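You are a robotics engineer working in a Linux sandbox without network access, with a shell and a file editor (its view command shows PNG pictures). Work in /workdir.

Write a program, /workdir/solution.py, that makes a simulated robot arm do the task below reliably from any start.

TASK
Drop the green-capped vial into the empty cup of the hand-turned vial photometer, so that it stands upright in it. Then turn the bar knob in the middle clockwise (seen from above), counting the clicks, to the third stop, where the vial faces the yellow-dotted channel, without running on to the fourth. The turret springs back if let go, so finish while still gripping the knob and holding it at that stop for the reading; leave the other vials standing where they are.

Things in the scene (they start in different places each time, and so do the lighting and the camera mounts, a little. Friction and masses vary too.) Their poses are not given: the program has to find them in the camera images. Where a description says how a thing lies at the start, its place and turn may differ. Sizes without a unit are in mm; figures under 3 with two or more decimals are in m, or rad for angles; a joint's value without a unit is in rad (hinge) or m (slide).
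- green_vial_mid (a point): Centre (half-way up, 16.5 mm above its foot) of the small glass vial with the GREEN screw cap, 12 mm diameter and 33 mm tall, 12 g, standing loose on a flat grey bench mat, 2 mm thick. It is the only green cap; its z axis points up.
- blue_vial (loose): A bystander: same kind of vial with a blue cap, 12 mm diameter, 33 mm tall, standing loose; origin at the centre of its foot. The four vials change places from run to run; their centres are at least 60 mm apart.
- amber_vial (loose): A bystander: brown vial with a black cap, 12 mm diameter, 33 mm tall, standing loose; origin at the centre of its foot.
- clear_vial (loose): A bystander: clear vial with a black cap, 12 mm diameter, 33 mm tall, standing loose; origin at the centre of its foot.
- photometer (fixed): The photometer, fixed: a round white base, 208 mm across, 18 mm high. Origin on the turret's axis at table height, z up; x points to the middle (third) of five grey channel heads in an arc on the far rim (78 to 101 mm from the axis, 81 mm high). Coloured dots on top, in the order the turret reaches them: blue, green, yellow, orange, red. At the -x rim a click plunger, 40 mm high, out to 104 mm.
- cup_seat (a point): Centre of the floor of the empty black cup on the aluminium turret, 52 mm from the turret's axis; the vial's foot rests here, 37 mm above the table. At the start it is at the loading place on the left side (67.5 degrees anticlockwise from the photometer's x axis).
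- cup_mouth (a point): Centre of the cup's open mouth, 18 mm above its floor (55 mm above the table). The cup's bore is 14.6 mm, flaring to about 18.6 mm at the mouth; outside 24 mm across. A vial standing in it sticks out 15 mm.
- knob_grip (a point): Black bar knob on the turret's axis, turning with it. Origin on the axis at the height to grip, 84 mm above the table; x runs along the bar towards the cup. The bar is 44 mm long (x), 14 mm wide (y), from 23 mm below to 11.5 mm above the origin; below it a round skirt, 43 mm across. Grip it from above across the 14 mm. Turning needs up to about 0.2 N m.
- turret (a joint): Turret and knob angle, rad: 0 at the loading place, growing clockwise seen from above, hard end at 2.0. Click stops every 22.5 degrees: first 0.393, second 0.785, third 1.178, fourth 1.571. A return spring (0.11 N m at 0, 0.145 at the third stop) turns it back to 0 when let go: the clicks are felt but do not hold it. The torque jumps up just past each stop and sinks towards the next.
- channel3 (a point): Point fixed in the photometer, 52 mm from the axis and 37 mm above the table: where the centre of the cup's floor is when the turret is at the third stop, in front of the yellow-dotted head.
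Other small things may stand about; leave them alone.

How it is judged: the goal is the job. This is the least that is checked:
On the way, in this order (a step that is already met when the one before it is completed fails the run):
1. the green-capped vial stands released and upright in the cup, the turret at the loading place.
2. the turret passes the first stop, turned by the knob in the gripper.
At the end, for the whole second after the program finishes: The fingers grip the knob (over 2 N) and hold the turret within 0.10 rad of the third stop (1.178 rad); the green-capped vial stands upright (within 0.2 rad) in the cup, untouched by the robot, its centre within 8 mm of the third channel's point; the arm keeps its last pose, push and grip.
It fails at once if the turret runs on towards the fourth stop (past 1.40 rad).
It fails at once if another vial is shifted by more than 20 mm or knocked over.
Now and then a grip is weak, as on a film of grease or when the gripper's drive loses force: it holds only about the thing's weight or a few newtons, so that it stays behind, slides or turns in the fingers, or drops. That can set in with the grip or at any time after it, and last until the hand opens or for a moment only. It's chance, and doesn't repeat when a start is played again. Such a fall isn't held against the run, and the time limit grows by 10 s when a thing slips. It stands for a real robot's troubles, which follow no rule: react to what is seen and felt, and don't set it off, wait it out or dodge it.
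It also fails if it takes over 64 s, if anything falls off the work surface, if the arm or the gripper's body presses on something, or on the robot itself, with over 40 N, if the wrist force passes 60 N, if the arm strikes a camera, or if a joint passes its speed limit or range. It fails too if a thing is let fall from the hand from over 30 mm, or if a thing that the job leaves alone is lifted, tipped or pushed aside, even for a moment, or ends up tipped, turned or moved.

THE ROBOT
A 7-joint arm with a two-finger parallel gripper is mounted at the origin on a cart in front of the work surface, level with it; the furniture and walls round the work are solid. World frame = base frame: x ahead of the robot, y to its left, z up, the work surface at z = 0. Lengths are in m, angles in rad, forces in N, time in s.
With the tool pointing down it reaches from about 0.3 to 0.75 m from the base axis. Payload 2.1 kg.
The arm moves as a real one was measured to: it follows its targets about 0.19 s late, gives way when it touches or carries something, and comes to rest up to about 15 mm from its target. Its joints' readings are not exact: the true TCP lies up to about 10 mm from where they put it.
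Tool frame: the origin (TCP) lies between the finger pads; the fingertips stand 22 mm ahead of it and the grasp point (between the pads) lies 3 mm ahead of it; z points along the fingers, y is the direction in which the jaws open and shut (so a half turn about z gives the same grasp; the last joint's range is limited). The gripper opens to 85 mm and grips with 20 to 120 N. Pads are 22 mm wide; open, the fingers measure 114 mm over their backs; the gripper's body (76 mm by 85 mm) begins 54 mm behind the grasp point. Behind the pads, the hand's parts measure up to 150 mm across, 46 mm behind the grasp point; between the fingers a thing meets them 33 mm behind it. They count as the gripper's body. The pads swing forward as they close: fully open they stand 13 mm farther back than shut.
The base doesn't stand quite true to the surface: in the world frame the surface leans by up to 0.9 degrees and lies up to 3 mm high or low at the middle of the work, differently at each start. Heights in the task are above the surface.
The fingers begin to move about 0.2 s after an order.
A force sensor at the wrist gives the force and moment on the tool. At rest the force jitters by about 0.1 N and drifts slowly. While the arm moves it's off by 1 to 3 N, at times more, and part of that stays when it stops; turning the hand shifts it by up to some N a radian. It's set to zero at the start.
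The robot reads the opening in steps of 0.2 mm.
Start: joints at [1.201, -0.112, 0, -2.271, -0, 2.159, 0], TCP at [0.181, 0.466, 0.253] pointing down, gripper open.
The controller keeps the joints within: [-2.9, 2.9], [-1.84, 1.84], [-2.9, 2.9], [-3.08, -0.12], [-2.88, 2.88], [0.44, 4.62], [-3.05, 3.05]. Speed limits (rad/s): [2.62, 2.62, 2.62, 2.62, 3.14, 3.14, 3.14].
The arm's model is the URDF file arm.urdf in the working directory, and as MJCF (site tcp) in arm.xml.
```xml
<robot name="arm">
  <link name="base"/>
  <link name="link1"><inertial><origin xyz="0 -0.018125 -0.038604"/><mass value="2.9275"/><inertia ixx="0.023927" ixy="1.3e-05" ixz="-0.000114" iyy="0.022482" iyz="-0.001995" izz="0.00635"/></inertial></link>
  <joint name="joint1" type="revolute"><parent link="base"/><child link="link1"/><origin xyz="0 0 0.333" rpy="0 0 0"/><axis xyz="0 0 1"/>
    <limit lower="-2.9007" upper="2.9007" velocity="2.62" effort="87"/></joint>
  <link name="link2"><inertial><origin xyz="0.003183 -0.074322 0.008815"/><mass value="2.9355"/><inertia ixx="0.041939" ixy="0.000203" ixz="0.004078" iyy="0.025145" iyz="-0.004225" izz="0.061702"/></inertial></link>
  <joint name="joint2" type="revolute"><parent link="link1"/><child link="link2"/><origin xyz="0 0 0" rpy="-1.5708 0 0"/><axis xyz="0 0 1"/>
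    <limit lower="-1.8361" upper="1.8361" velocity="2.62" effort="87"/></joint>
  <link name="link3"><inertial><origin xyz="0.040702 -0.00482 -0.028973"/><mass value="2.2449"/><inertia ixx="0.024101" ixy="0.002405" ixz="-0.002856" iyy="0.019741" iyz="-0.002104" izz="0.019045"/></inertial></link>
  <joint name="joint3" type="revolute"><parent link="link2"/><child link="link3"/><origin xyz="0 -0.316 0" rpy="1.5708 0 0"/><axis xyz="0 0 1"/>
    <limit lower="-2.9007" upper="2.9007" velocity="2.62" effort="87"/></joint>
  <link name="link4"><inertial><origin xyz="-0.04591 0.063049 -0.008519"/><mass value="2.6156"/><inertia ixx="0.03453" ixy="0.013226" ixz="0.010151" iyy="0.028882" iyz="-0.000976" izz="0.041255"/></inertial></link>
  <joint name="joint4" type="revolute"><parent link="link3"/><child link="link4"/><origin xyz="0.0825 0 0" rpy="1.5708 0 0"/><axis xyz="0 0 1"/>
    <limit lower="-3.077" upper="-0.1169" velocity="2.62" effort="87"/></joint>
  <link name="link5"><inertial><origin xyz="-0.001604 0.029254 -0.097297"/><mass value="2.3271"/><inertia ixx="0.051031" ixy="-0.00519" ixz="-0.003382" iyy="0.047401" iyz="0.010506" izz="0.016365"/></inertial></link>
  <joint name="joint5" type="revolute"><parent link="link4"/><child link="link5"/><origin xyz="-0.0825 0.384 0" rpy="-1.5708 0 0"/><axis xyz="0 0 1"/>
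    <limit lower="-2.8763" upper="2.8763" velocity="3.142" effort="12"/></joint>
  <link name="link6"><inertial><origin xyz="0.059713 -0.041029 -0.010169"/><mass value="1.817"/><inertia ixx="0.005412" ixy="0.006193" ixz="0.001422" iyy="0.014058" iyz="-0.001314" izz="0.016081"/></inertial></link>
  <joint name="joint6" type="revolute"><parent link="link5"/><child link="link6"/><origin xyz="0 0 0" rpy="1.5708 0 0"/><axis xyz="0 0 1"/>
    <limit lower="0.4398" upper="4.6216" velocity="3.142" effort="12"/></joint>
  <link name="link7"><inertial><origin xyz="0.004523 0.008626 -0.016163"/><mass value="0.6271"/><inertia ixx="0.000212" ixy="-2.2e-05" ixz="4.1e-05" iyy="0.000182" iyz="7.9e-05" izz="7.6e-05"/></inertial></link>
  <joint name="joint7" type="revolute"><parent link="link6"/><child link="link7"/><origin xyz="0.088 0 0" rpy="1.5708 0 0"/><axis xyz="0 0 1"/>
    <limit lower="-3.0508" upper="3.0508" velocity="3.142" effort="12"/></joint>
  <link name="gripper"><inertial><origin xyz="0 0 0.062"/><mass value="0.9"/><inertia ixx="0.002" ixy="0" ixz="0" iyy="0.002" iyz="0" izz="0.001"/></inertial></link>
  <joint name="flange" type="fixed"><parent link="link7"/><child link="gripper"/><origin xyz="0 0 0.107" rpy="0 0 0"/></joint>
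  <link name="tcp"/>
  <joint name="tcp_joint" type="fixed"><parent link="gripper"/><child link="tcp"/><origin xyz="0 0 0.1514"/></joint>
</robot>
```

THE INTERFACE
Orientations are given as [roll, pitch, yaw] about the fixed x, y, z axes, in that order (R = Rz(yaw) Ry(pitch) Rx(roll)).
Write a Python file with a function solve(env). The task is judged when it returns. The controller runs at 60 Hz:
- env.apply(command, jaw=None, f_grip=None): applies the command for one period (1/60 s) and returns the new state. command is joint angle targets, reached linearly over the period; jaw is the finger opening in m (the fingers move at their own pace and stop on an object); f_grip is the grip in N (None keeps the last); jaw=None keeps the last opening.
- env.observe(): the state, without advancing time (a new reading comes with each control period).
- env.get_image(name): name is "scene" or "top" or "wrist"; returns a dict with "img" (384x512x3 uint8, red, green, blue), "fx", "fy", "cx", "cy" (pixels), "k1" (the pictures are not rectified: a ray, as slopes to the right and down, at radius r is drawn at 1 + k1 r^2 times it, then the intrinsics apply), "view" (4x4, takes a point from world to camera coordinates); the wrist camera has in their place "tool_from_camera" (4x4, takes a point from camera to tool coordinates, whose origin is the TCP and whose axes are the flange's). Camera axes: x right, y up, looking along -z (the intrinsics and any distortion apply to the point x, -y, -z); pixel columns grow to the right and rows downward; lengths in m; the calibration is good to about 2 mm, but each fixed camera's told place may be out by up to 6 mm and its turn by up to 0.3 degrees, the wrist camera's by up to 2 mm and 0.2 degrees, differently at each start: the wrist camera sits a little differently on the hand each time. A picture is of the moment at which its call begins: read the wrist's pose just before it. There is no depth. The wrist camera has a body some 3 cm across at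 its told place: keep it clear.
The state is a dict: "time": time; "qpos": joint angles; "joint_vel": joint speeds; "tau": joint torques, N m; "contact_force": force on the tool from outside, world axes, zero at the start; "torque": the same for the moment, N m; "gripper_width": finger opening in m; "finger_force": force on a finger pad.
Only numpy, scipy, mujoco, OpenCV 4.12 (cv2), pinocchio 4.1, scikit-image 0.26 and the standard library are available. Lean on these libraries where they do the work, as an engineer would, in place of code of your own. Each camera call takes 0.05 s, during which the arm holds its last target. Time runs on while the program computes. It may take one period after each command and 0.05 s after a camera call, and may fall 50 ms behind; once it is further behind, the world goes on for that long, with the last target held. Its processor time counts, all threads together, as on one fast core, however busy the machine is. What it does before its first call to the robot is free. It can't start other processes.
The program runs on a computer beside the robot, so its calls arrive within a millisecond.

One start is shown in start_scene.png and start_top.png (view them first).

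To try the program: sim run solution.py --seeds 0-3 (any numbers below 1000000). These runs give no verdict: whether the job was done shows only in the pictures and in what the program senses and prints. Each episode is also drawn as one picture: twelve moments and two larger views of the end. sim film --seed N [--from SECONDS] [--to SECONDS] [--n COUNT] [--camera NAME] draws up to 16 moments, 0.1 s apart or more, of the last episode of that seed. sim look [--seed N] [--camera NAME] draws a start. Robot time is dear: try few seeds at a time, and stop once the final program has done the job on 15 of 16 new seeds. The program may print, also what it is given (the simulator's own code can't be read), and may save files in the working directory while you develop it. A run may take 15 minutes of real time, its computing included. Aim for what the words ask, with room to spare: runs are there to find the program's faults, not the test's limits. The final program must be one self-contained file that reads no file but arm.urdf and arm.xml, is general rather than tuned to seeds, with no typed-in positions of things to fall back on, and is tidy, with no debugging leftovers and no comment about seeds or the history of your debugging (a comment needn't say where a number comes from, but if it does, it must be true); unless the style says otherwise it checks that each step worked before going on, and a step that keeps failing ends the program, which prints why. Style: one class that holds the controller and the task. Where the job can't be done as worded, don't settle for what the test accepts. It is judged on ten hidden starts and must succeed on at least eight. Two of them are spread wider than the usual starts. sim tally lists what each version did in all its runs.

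```bash
cd /workdir; ls -la; cat arm.xml; sim --help; nproc
```

View /workdir/start_scene.png

View /workdir/start_top.png

```text
total 632
drwxr-xr-x  3 agent agent   4096 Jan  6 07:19 .
drwxr-xr-x 23 root  root    4096 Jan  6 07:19 ..
-rw-r--r--  1 agent agent   3548 Jan  1  1970 arm.urdf
-rw-r--r--  1 agent agent   2519 Jan  1  1970 arm.xml
drwxr-xr-x  2 agent agent   4096 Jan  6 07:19 pics
-rw-r--r--  1 agent agent 312144 Jan  1  1970 start_scene.png
-rw-r--r--  1 agent agent 309636 Jan  1  1970 start_top.png
<mujoco model="arm">
  <compiler angle="radian" eulerseq="XYZ"/>
  <worldbody>
    <body name="link1" pos="0 0 0.333" euler="0 0 0">
      <joint name="joint1" axis="0 0 1" range="-2.9007 2.9007" armature="0.186"/>
      <inertial pos="0 -0.018125 -0.038604" mass="2.9275" fullinertia="0.023927 0.022482 0.00635 1.3e-05 -0.000114 -0.001995"/>
      <body name="link2" pos="0 0 0" euler="-1.5708 0 0">
        <joint name="joint2" axis="0 0 1" range="-1.8361 1.8361" armature="0.12"/>
        <inertial pos="0.003183 -0.074322 0.008815" mass="2.9355" fullinertia="0.041939 0.025145 0.061702 0.000203 0.004078 -0.004225"/>
        <body name="link3" pos="0 -0.316 0" euler="1.5708 0 0">
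          <joint name="joint3" axis="0 0 1" range="-2.9007 2.9007" armature="0.113"/>
          <inertial pos="0.040702 -0.00482 -0.028973" mass="2.2449" fullinertia="0.024101 0.019741 0.019045 0.002405 -0.002856 -0.002104"/>
          <body name="link4" pos="0.0825 0 0" euler="1.5708 0 0">
            <joint name="joint4" axis="0 0 1" range="-3.077 -0.1169" armature="0.0824"/>
            <inertial pos="-0.04591 0.063049 -0.008519" mass="2.6156" fullinertia="0.03453 0.028882 0.041255 0.013226 0.010151 -0.000976"/>
            <body name="link5" pos="-0.0825 0.384 0" euler="-1.5708 0 0">
              <joint name="joint5" axis="0 0 1" range="-2.8763 2.8763" armature="0.0737"/>
              <inertial pos="-0.001604 0.029254 -0.097297" mass="2.3271" fullinertia="0.051031 0.047401 0.016365 -0.00519 -0.003382 0.010506"/>
              <body name="link6" pos="0 0 0" euler="1.5708 0 0">
                <joint name="joint6" axis="0 0 1" range="0.4398 4.6216" armature="0.0347"/>
                <inertial pos="0.059713 -0.041029 -0.010169" mass="1.817" fullinertia="0.005412 0.014058 0.016081 0.006193 0.001422 -0.001314"/>
                <body name="link7" pos="0.088 0 0" euler="1.5708 0 0">
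                  <joint name="joint7" axis="0 0 1" range="-3.0508 3.0508" armature="0.0344"/>
                  <inertial pos="0.004523 0.008626 -0.016163" mass="0.6271" fullinertia="0.000212 0.000182 7.6e-05 -2.2e-05 4.1e-05 7.9e-05"/>
                  <body name="gripper" pos="0 0 0.107" euler="0 0 0">
                    <inertial pos="0 0 0.062" mass="0.9" diaginertia="0.002 0.002 0.001"/>
                    <site name="tcp" pos="0 0 0.1514"/>
                  </body>
                </body>
              </body>
            </body>
          </body>
        </body>
      </body>
    </body>
  </worldbody>
</mujoco>usage: sim [-h] {run,look,film,tally} ...

positional arguments:
  {run,look,film,tally}

options:
  -h, --help            show this help message and exit
4
```

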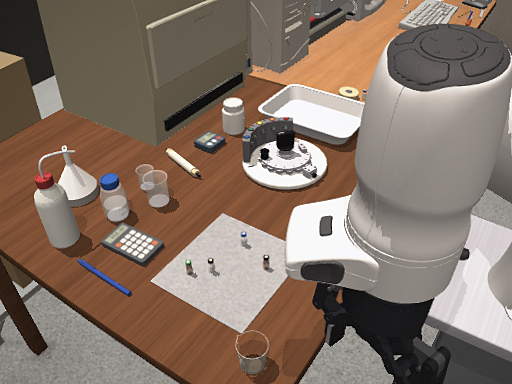

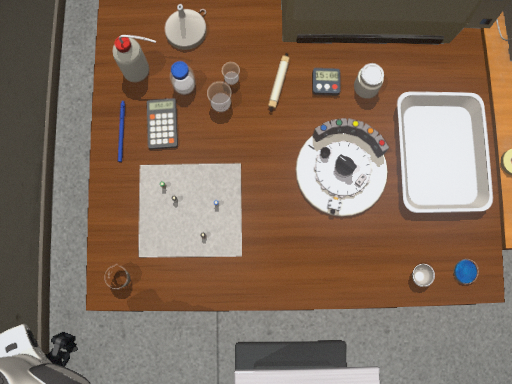

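```bash
cd /workdir; for c in run look film tally; do sim $c --help; done; ls pics; sim look --seed 1; sim look --seed 2 --camera top; sim look --seed 1 --camera wrist; python3 -c "import cv2,mujoco;print(cv2.__version__,mujoco.__version__)"; python3 -c "import matplotlib"
```

```text
usage: sim run [-h] [--seeds SEEDS] [--film] program

positional arguments:
  program

options:
  -h, --help     show this help message and exit
  --seeds SEEDS
  --film
usage: sim look [-h] [--seed SEED] [--camera CAMERA]

options:
  -h, --help       show this help message and exit
  --seed SEED
  --camera CAMERA
usage: sim film [-h] [--seed SEED] [--from START] [--to STOP] [--n N]
                [--camera CAMERA]

options:
  -h, --help       show this help message and exit
  --seed SEED
  --from START
  --to STOP
  --n N
  --camera CAMERA
usage: sim tally [-h] [program]

positional arguments:
  program

options:
  -h, --help  show this help message and exit
picture: /workdir/pics/look_1.png
picture: /workdir/pics/look_2.png
picture: /workdir/pics/look_3.png
4.12.0 3.10.0
Traceback (most recent call last):
  File "<string>", line 1, in <module>
    import matplotlib
ModuleNotFoundError: No module named 'matplotlib'
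```

View /workdir/pics/look_1.png

View /workdir/pics/look_2.png

View /workdir/pics/look_3.png

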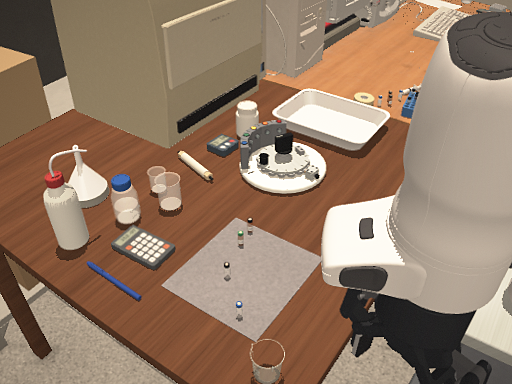

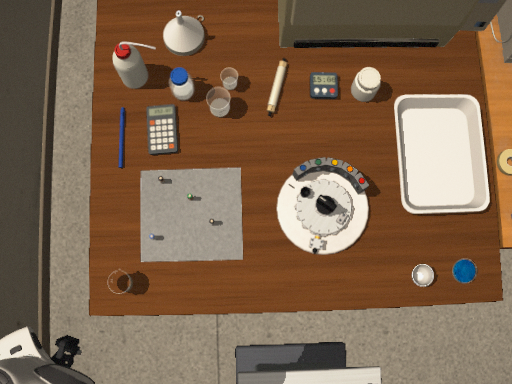

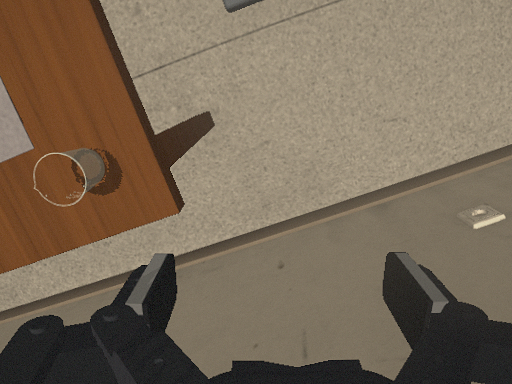

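```bash
cd /workdir; mkdir -p dev data; cat > dev/p0.py <<'E'
import numpy as np, pickle, os, time
def solve(env):
    s=env.observe()
    d={n:env.get_image(n) for n in ('top','scene','wrist')}
    d['s']=s
    k=len([f for f in os.listdir('/workdir/data') if f.startswith('start')])
    name='/workdir/data/start_%d.pkl'%int(d['top']['img'].sum())
    pickle.dump(d,open(name,'wb'))
    np.set_printoptions(precision=4,suppress=True)
    print(name,s)
    for n in ('top','scene','wrist'):
        print(n,{k:v for k,v in d[n].items() if k!='img'})
E
sim run dev/p0.py --seeds 0-5; ls data
```

```text
seed 0: ran (1.45 s)
  peaks (forces smoothed over 0.04 s; joint_speed as a share of its limit): {'wrist_N': 0.04, 'joint_speed': 0.0}
  printed:
    /workdir/data/start_63938858.pkl {'time': 0.0, 'qpos': array([ 1.201 , -0.1093,  0.    , -2.2705, -0.    ,  2.1591,  0.    ]), 'joint_vel': array([-0.001 , -0.0005, -0.0008, -0.0003,  0.0003,  0.0017, -0.    ]), 'tau': array([ -0.0951, -27.2752,  -0.2202,  22.9517,   0.6577,   2.4171,
             0.037 ]), 'contact_force': array([0., 0., 0.]), 'torque': array([-0.0026, -0.0017, -0.0039]), 'finger_force': 0.0, 'gripper_width': 0.085386}
    top {'fx': 624.3917169580848, 'fy': 624.3917169580848, 'cx': 246.30592713344146, 'cy': 193.24856673338311, 'k1': -0.2410877052994356, 'view': array([[ 0.0026, -1.    , -0.0059,  0.1396],
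           [ 0.9823,  0.0014,  0.1876, -0.5612],
           [-0.1876, -0.0063,  0.9822, -1.2893],
           [ 0.    ,  0.    ,  0.    ,  1.    ]])}
    scene {'fx': 468.9256371217707, 'fy': 468.9256371217707, 'cx': 253.13628109730146, 'cy': 198.4138809567275, 'k1': -0.15452675472353722, 'view': array([[-0.8501, -0.5261, -0.0241,  0.5041],
           [ 0.317 , -0.5476,  0.7744, -0.1657],
           [-0.4206,  0.6506,  0.6323, -0.8159],
           [ 0.    ,  0.    ,  0.    ,  1.    ]])}
    wrist {'fx': 357.98765122070796, 'fy': 357.98765122070796, 'cx': 257.11210481332756, 'cy': 189.41330999334377, 'k1': -0.08116162544807545, 'tool_from_camera': array([[ 0.0002, -0.9577, -0.2877, -0.0735],
           [-1.    , -0.0003,  0.0004,  0.0114],
           [-0.0005,  0.2877, -0.9577, -0.1205],
           [ 0.    ,  0.    ,  0.    ,  1.    ]])}
seed 1: ran (1.45 s)
  peaks (forces smoothed over 0.04 s; joint_speed as a share of its limit): {'wrist_N': 0.03, 'joint_speed': 0.0}
  printed:
    /workdir/data/start_60709867.pkl {'time': 0.0, 'qpos': array([ 1.201 , -0.1092,  0.    , -2.2705,  0.    ,  2.1591, -0.    ]), 'joint_vel': array([-0.0006, -0.0004,  0.0007,  0.0002,  0.0004,  0.0007,  0.0003]), 'tau': array([ -0.3206, -26.9352,  -0.4669,  23.0766,   0.6677,   2.4477,
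             0.0365]), 'contact_force': array([0., 0., 0.]), 'torque': array([ 0.0038, -0.0087,  0.0026]), 'finger_force': 0.0, 'gripper_width': 0.085386}
    top {'fx': 624.3917169580848, 'fy': 624.3917169580848, 'cx': 246.30592713344146, 'cy': 193.24856673338311, 'k1': -0.2410877052994356, 'view': array([[-0.019 , -0.9998,  0.0047,  0.1339],
           [ 0.9883, -0.0181,  0.1515, -0.5265],
           [-0.1514,  0.0075,  0.9884, -1.3038],
           [ 0.    ,  0.    ,  0.    ,  1.    ]])}
    scene {'fx': 468.9256371217707, 'fy': 468.9256371217707, 'cx': 253.13628109730146, 'cy': 198.4138809567275, 'k1': -0.15452675472353722, 'view': array([[-0.8201, -0.5721,  0.0064,  0.5461],
           [ 0.3671, -0.5175,  0.7729, -0.1885],
           [-0.4389,  0.6362,  0.6345, -0.8091],
           [ 0.    ,  0.    ,  0.    ,  1.    ]])}
    wrist {'fx': 357.98765122070796, 'fy': 357.98765122070796, 'cx': 257.11210481332756, 'cy': 189.41330999334377, 'k1': -0.08116162544807545, 'tool_from_camera': array([[ 0.0002, -0.9577, -0.2877, -0.0735],
           [-1.    , -0.0003,  0.0004,  0.0114],
           [-0.0005,  0.2877, -0.9577, -0.1205],
           [ 0.    ,  0.    ,  0.    ,  1.    ]])}
seed 2: ran (1.45 s)
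  peaks (forces smoothed over 0.04 s; joint_speed as a share of its limit): {'wrist_N': 0.04, 'joint_speed': 0.0}
  printed:
    /workdir/data/start_60952356.pkl {'time': 0.0, 'qpos': array([ 1.201 , -0.1093,  0.    , -2.2705, -0.    ,  2.1591,  0.    ]), 'joint_vel': array([ 0.0006,  0.0002,  0.0005, -0.0007,  0.0004, -0.0001,  0.0001]), 'tau': array([ -0.04  , -27.3499,  -0.1672,  22.9244,   0.6592,   2.4112,
             0.0286]), 'contact_force': array([0., 0., 0.]), 'torque': array([ 0.001 ,  0.005 , -0.0027]), 'finger_force': 0.0, 'gripper_width': 0.085386}
    top {'fx': 624.3917169580848, 'fy': 624.3917169580848, 'cx': 246.30592713344146, 'cy': 193.24856673338311, 'k1': -0.2410877052994356, 'view': array([[-0.029 , -0.9994, -0.0186,  0.1453],
           [ 0.9822, -0.0319,  0.1852, -0.5404],
           [-0.1857, -0.0129,  0.9825, -1.3129],
           [ 0.    ,  0.    ,  0.    ,  1.    ]])}
    scene {'fx': 468.9256371217707, 'fy': 468.9256371217707, 'cx': 253.13628109730146, 'cy': 198.4138809567275, 'k1': -0.15452675472353722, 'view': array([[-0.8283, -0.5602, -0.0065,  0.5072],
           [ 0.3532, -0.5312,  0.7701, -0.1822],
           [-0.4349,  0.6356,  0.6378, -0.8121],
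           [ 0.    ,  0.    ,  0.    ,  1.    ]])}
    wrist {'fx': 357.98765122070796, 'fy': 357.98765122070796, 'cx': 257.11210481332756, 'cy': 189.41330999334377, 'k1': -0.08116162544807545, 'tool_from_camera': array([[ 0.0002, -0.9577, -0.2877, -0.0734],
           [-1.    , -0.0003,  0.0004,  0.0114],
           [-0.0005,  0.2877, -0.9577, -0.1205],
           [ 0.    ,  0.    ,  0.    ,  1.    ]])}
seed 3: ran (1.45 s)
  peaks (forces smoothed over 0.04 s; joint_speed as a share of its limit): {'wrist_N': 0.04, 'joint_speed': 0.0}
  printed:
    /workdir/data/start_62227825.pkl {'time': 0.0, 'qpos': array([ 1.201 , -0.1093, -0.    , -2.2705,  0.    ,  2.1591,  0.    ]), 'joint_vel': array([ 0.0001,  0.0004, -0.0001, -0.0001,  0.0002, -0.0009, -0.0003]), 'tau': array([  0.335 , -27.3134,   0.24  ,  22.9283,   0.6642,   2.4181,
             0.0378]), 'contact_force': array([0., 0., 0.]), 'torque': array([-0.0025, -0.0035, -0.0054]), 'finger_force': 0.0, 'gripper_width': 0.085386}
    top {'fx': 624.3917169580848, 'fy': 624.3917169580848, 'cx': 246.30592713344146, 'cy': 193.24856673338311, 'k1': -0.2410877052994356, 'view': array([[-0.0122, -0.9999, -0.0094,  0.1356],
           [ 0.9826, -0.0137,  0.1852, -0.5389],
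           [-0.1853, -0.0069,  0.9827, -1.3045],
           [ 0.    ,  0.    ,  0.    ,  1.    ]])}
    scene {'fx': 468.9256371217707, 'fy': 468.9256371217707, 'cx': 253.13628109730146, 'cy': 198.4138809567275, 'k1': -0.15452675472353722, 'view': array([[-0.8181, -0.5751,  0.0034,  0.5201],
           [ 0.3626, -0.5112,  0.7793, -0.1914],
           [-0.4464,  0.6387,  0.6267, -0.811 ],
           [ 0.    ,  0.    ,  0.    ,  1.    ]])}
    wrist {'fx': 357.98765122070796, 'fy': 357.98765122070796, 'cx': 257.11210481332756, 'cy': 189.41330999334377, 'k1': -0.08116162544807545, 'tool_from_camera': array([[ 0.0002, -0.9577, -0.2877, -0.0734],
           [-1.    , -0.0003,  0.0004,  0.0114],
           [-0.0005,  0.2877, -0.9577, -0.1205],
           [ 0.    ,  0.    ,  0.    ,  1.    ]])}
seed 4: ran (1.45 s)
  peaks (forces smoothed over 0.04 s; joint_speed as a share of its limit): {'wrist_N': 0.03, 'joint_speed': 0.0}
  printed:
    /workdir/data/start_66327649.pkl {'time': 0.0, 'qpos': array([ 1.201 , -0.1092,  0.    , -2.2705,  0.    ,  2.1591, -0.    ]), 'joint_vel': array([-0.0002, -0.0004, -0.0006,  0.0001,  0.0002, -0.    , -0.0001]), 'tau': array([ -0.2113, -26.9399,  -0.3595,  23.0733,   0.6606,   2.4564,
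             0.026 ]), 'contact_force': array([0., 0., 0.]), 'torque': array([ 0.01  , -0.0072,  0.0107]), 'finger_force': 0.0, 'gripper_width': 0.085386}
    top {'fx': 624.3917169580848, 'fy': 624.3917169580848, 'cx': 246.30592713344146, 'cy': 193.24856673338311, 'k1': -0.2410877052994356, 'view': array([[-0.0324, -0.9995,  0.006 ,  0.137 ],
           [ 0.983 , -0.0308,  0.1811, -0.5606],
           [-0.1808,  0.0118,  0.9834, -1.2874],
           [ 0.    ,  0.    ,  0.    ,  1.    ]])}
    scene {'fx': 468.9256371217707, 'fy': 468.9256371217707, 'cx': 253.13628109730146, 'cy': 198.4138809567275, 'k1': -0.15452675472353722, 'view': array([[-0.8299, -0.5577,  0.0156,  0.5278],
           [ 0.3661, -0.5231,  0.7696, -0.194 ],
           [-0.4211,  0.6444,  0.6383, -0.8409],
           [ 0.    ,  0.    ,  0.    ,  1.    ]])}
    wrist {'fx': 357.98765122070796, 'fy': 357.98765122070796, 'cx': 257.11210481332756, 'cy': 189.41330999334377, 'k1': -0.08116162544807545, 'tool_from_camera': array([[ 0.0002, -0.9577, -0.2877, -0.0735],
           [-1.    , -0.0003,  0.0004,  0.0114],
           [-0.0005,  0.2877, -0.9577, -0.1205],
           [ 0.    ,  0.    ,  0.    ,  1.    ]])}
seed 5: ran (1.45 s)
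  peaks (forces smoothed over 0.04 s; joint_speed as a share of its limit): {'wrist_N': 0.04, 'joint_speed': 0.0}
  printed:
    /workdir/data/start_65263393.pkl {'time': 0.0, 'qpos': array([ 1.201 , -0.1093,  0.    , -2.2705,  0.    ,  2.1591, -0.    ]), 'joint_vel': array([-0.0006, -0.0005,  0.0004, -0.0001,  0.0005, -0.001 , -0.0001]), 'tau': array([ -0.1297, -27.3896,  -0.2635,  22.9012,   0.6521,   2.4066,
             0.0405]), 'contact_force': array([0., 0., 0.]), 'torque': array([-0.0008,  0.0023,  0.0036]), 'finger_force': 0.0, 'gripper_width': 0.085386}
    top {'fx': 624.3917169580848, 'fy': 624.3917169580848, 'cx': 246.30592713344146, 'cy': 193.24856673338311, 'k1': -0.2410877052994356, 'view': array([[-0.0196, -0.9997, -0.0124,  0.1362],
           [ 0.9807, -0.0216,  0.1944, -0.5479],
           [-0.1946, -0.0083,  0.9808, -1.3078],
           [ 0.    ,  0.    ,  0.    ,  1.    ]])}
    scene {'fx': 468.9256371217707, 'fy': 468.9256371217707, 'cx': 253.13628109730146, 'cy': 198.4138809567275, 'k1': -0.15452675472353722, 'view': array([[-0.8208, -0.571 , -0.0164,  0.5465],
           [ 0.3373, -0.5076,  0.7928, -0.1991],
           [-0.4611,  0.6451,  0.6093, -0.8045],
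           [ 0.    ,  0.    ,  0.    ,  1.    ]])}
    wrist {'fx': 357.98765122070796, 'fy': 357.98765122070796, 'cx': 257.11210481332756, 'cy': 189.41330999334377, 'k1': -0.08116162544807545, 'tool_from_camera': array([[ 0.0002, -0.9577, -0.2877, -0.0734],
           [-1.    , -0.0003,  0.0004,  0.0114],
           [-0.0005,  0.2877, -0.9577, -0.1205],
           [ 0.    ,  0.    ,  0.    ,  1.    ]])}
6 run
start_60709867.pkl
start_60952356.pkl
start_62227825.pkl
start_63938858.pkl
start_65263393.pkl
start_66327649.pkl
```

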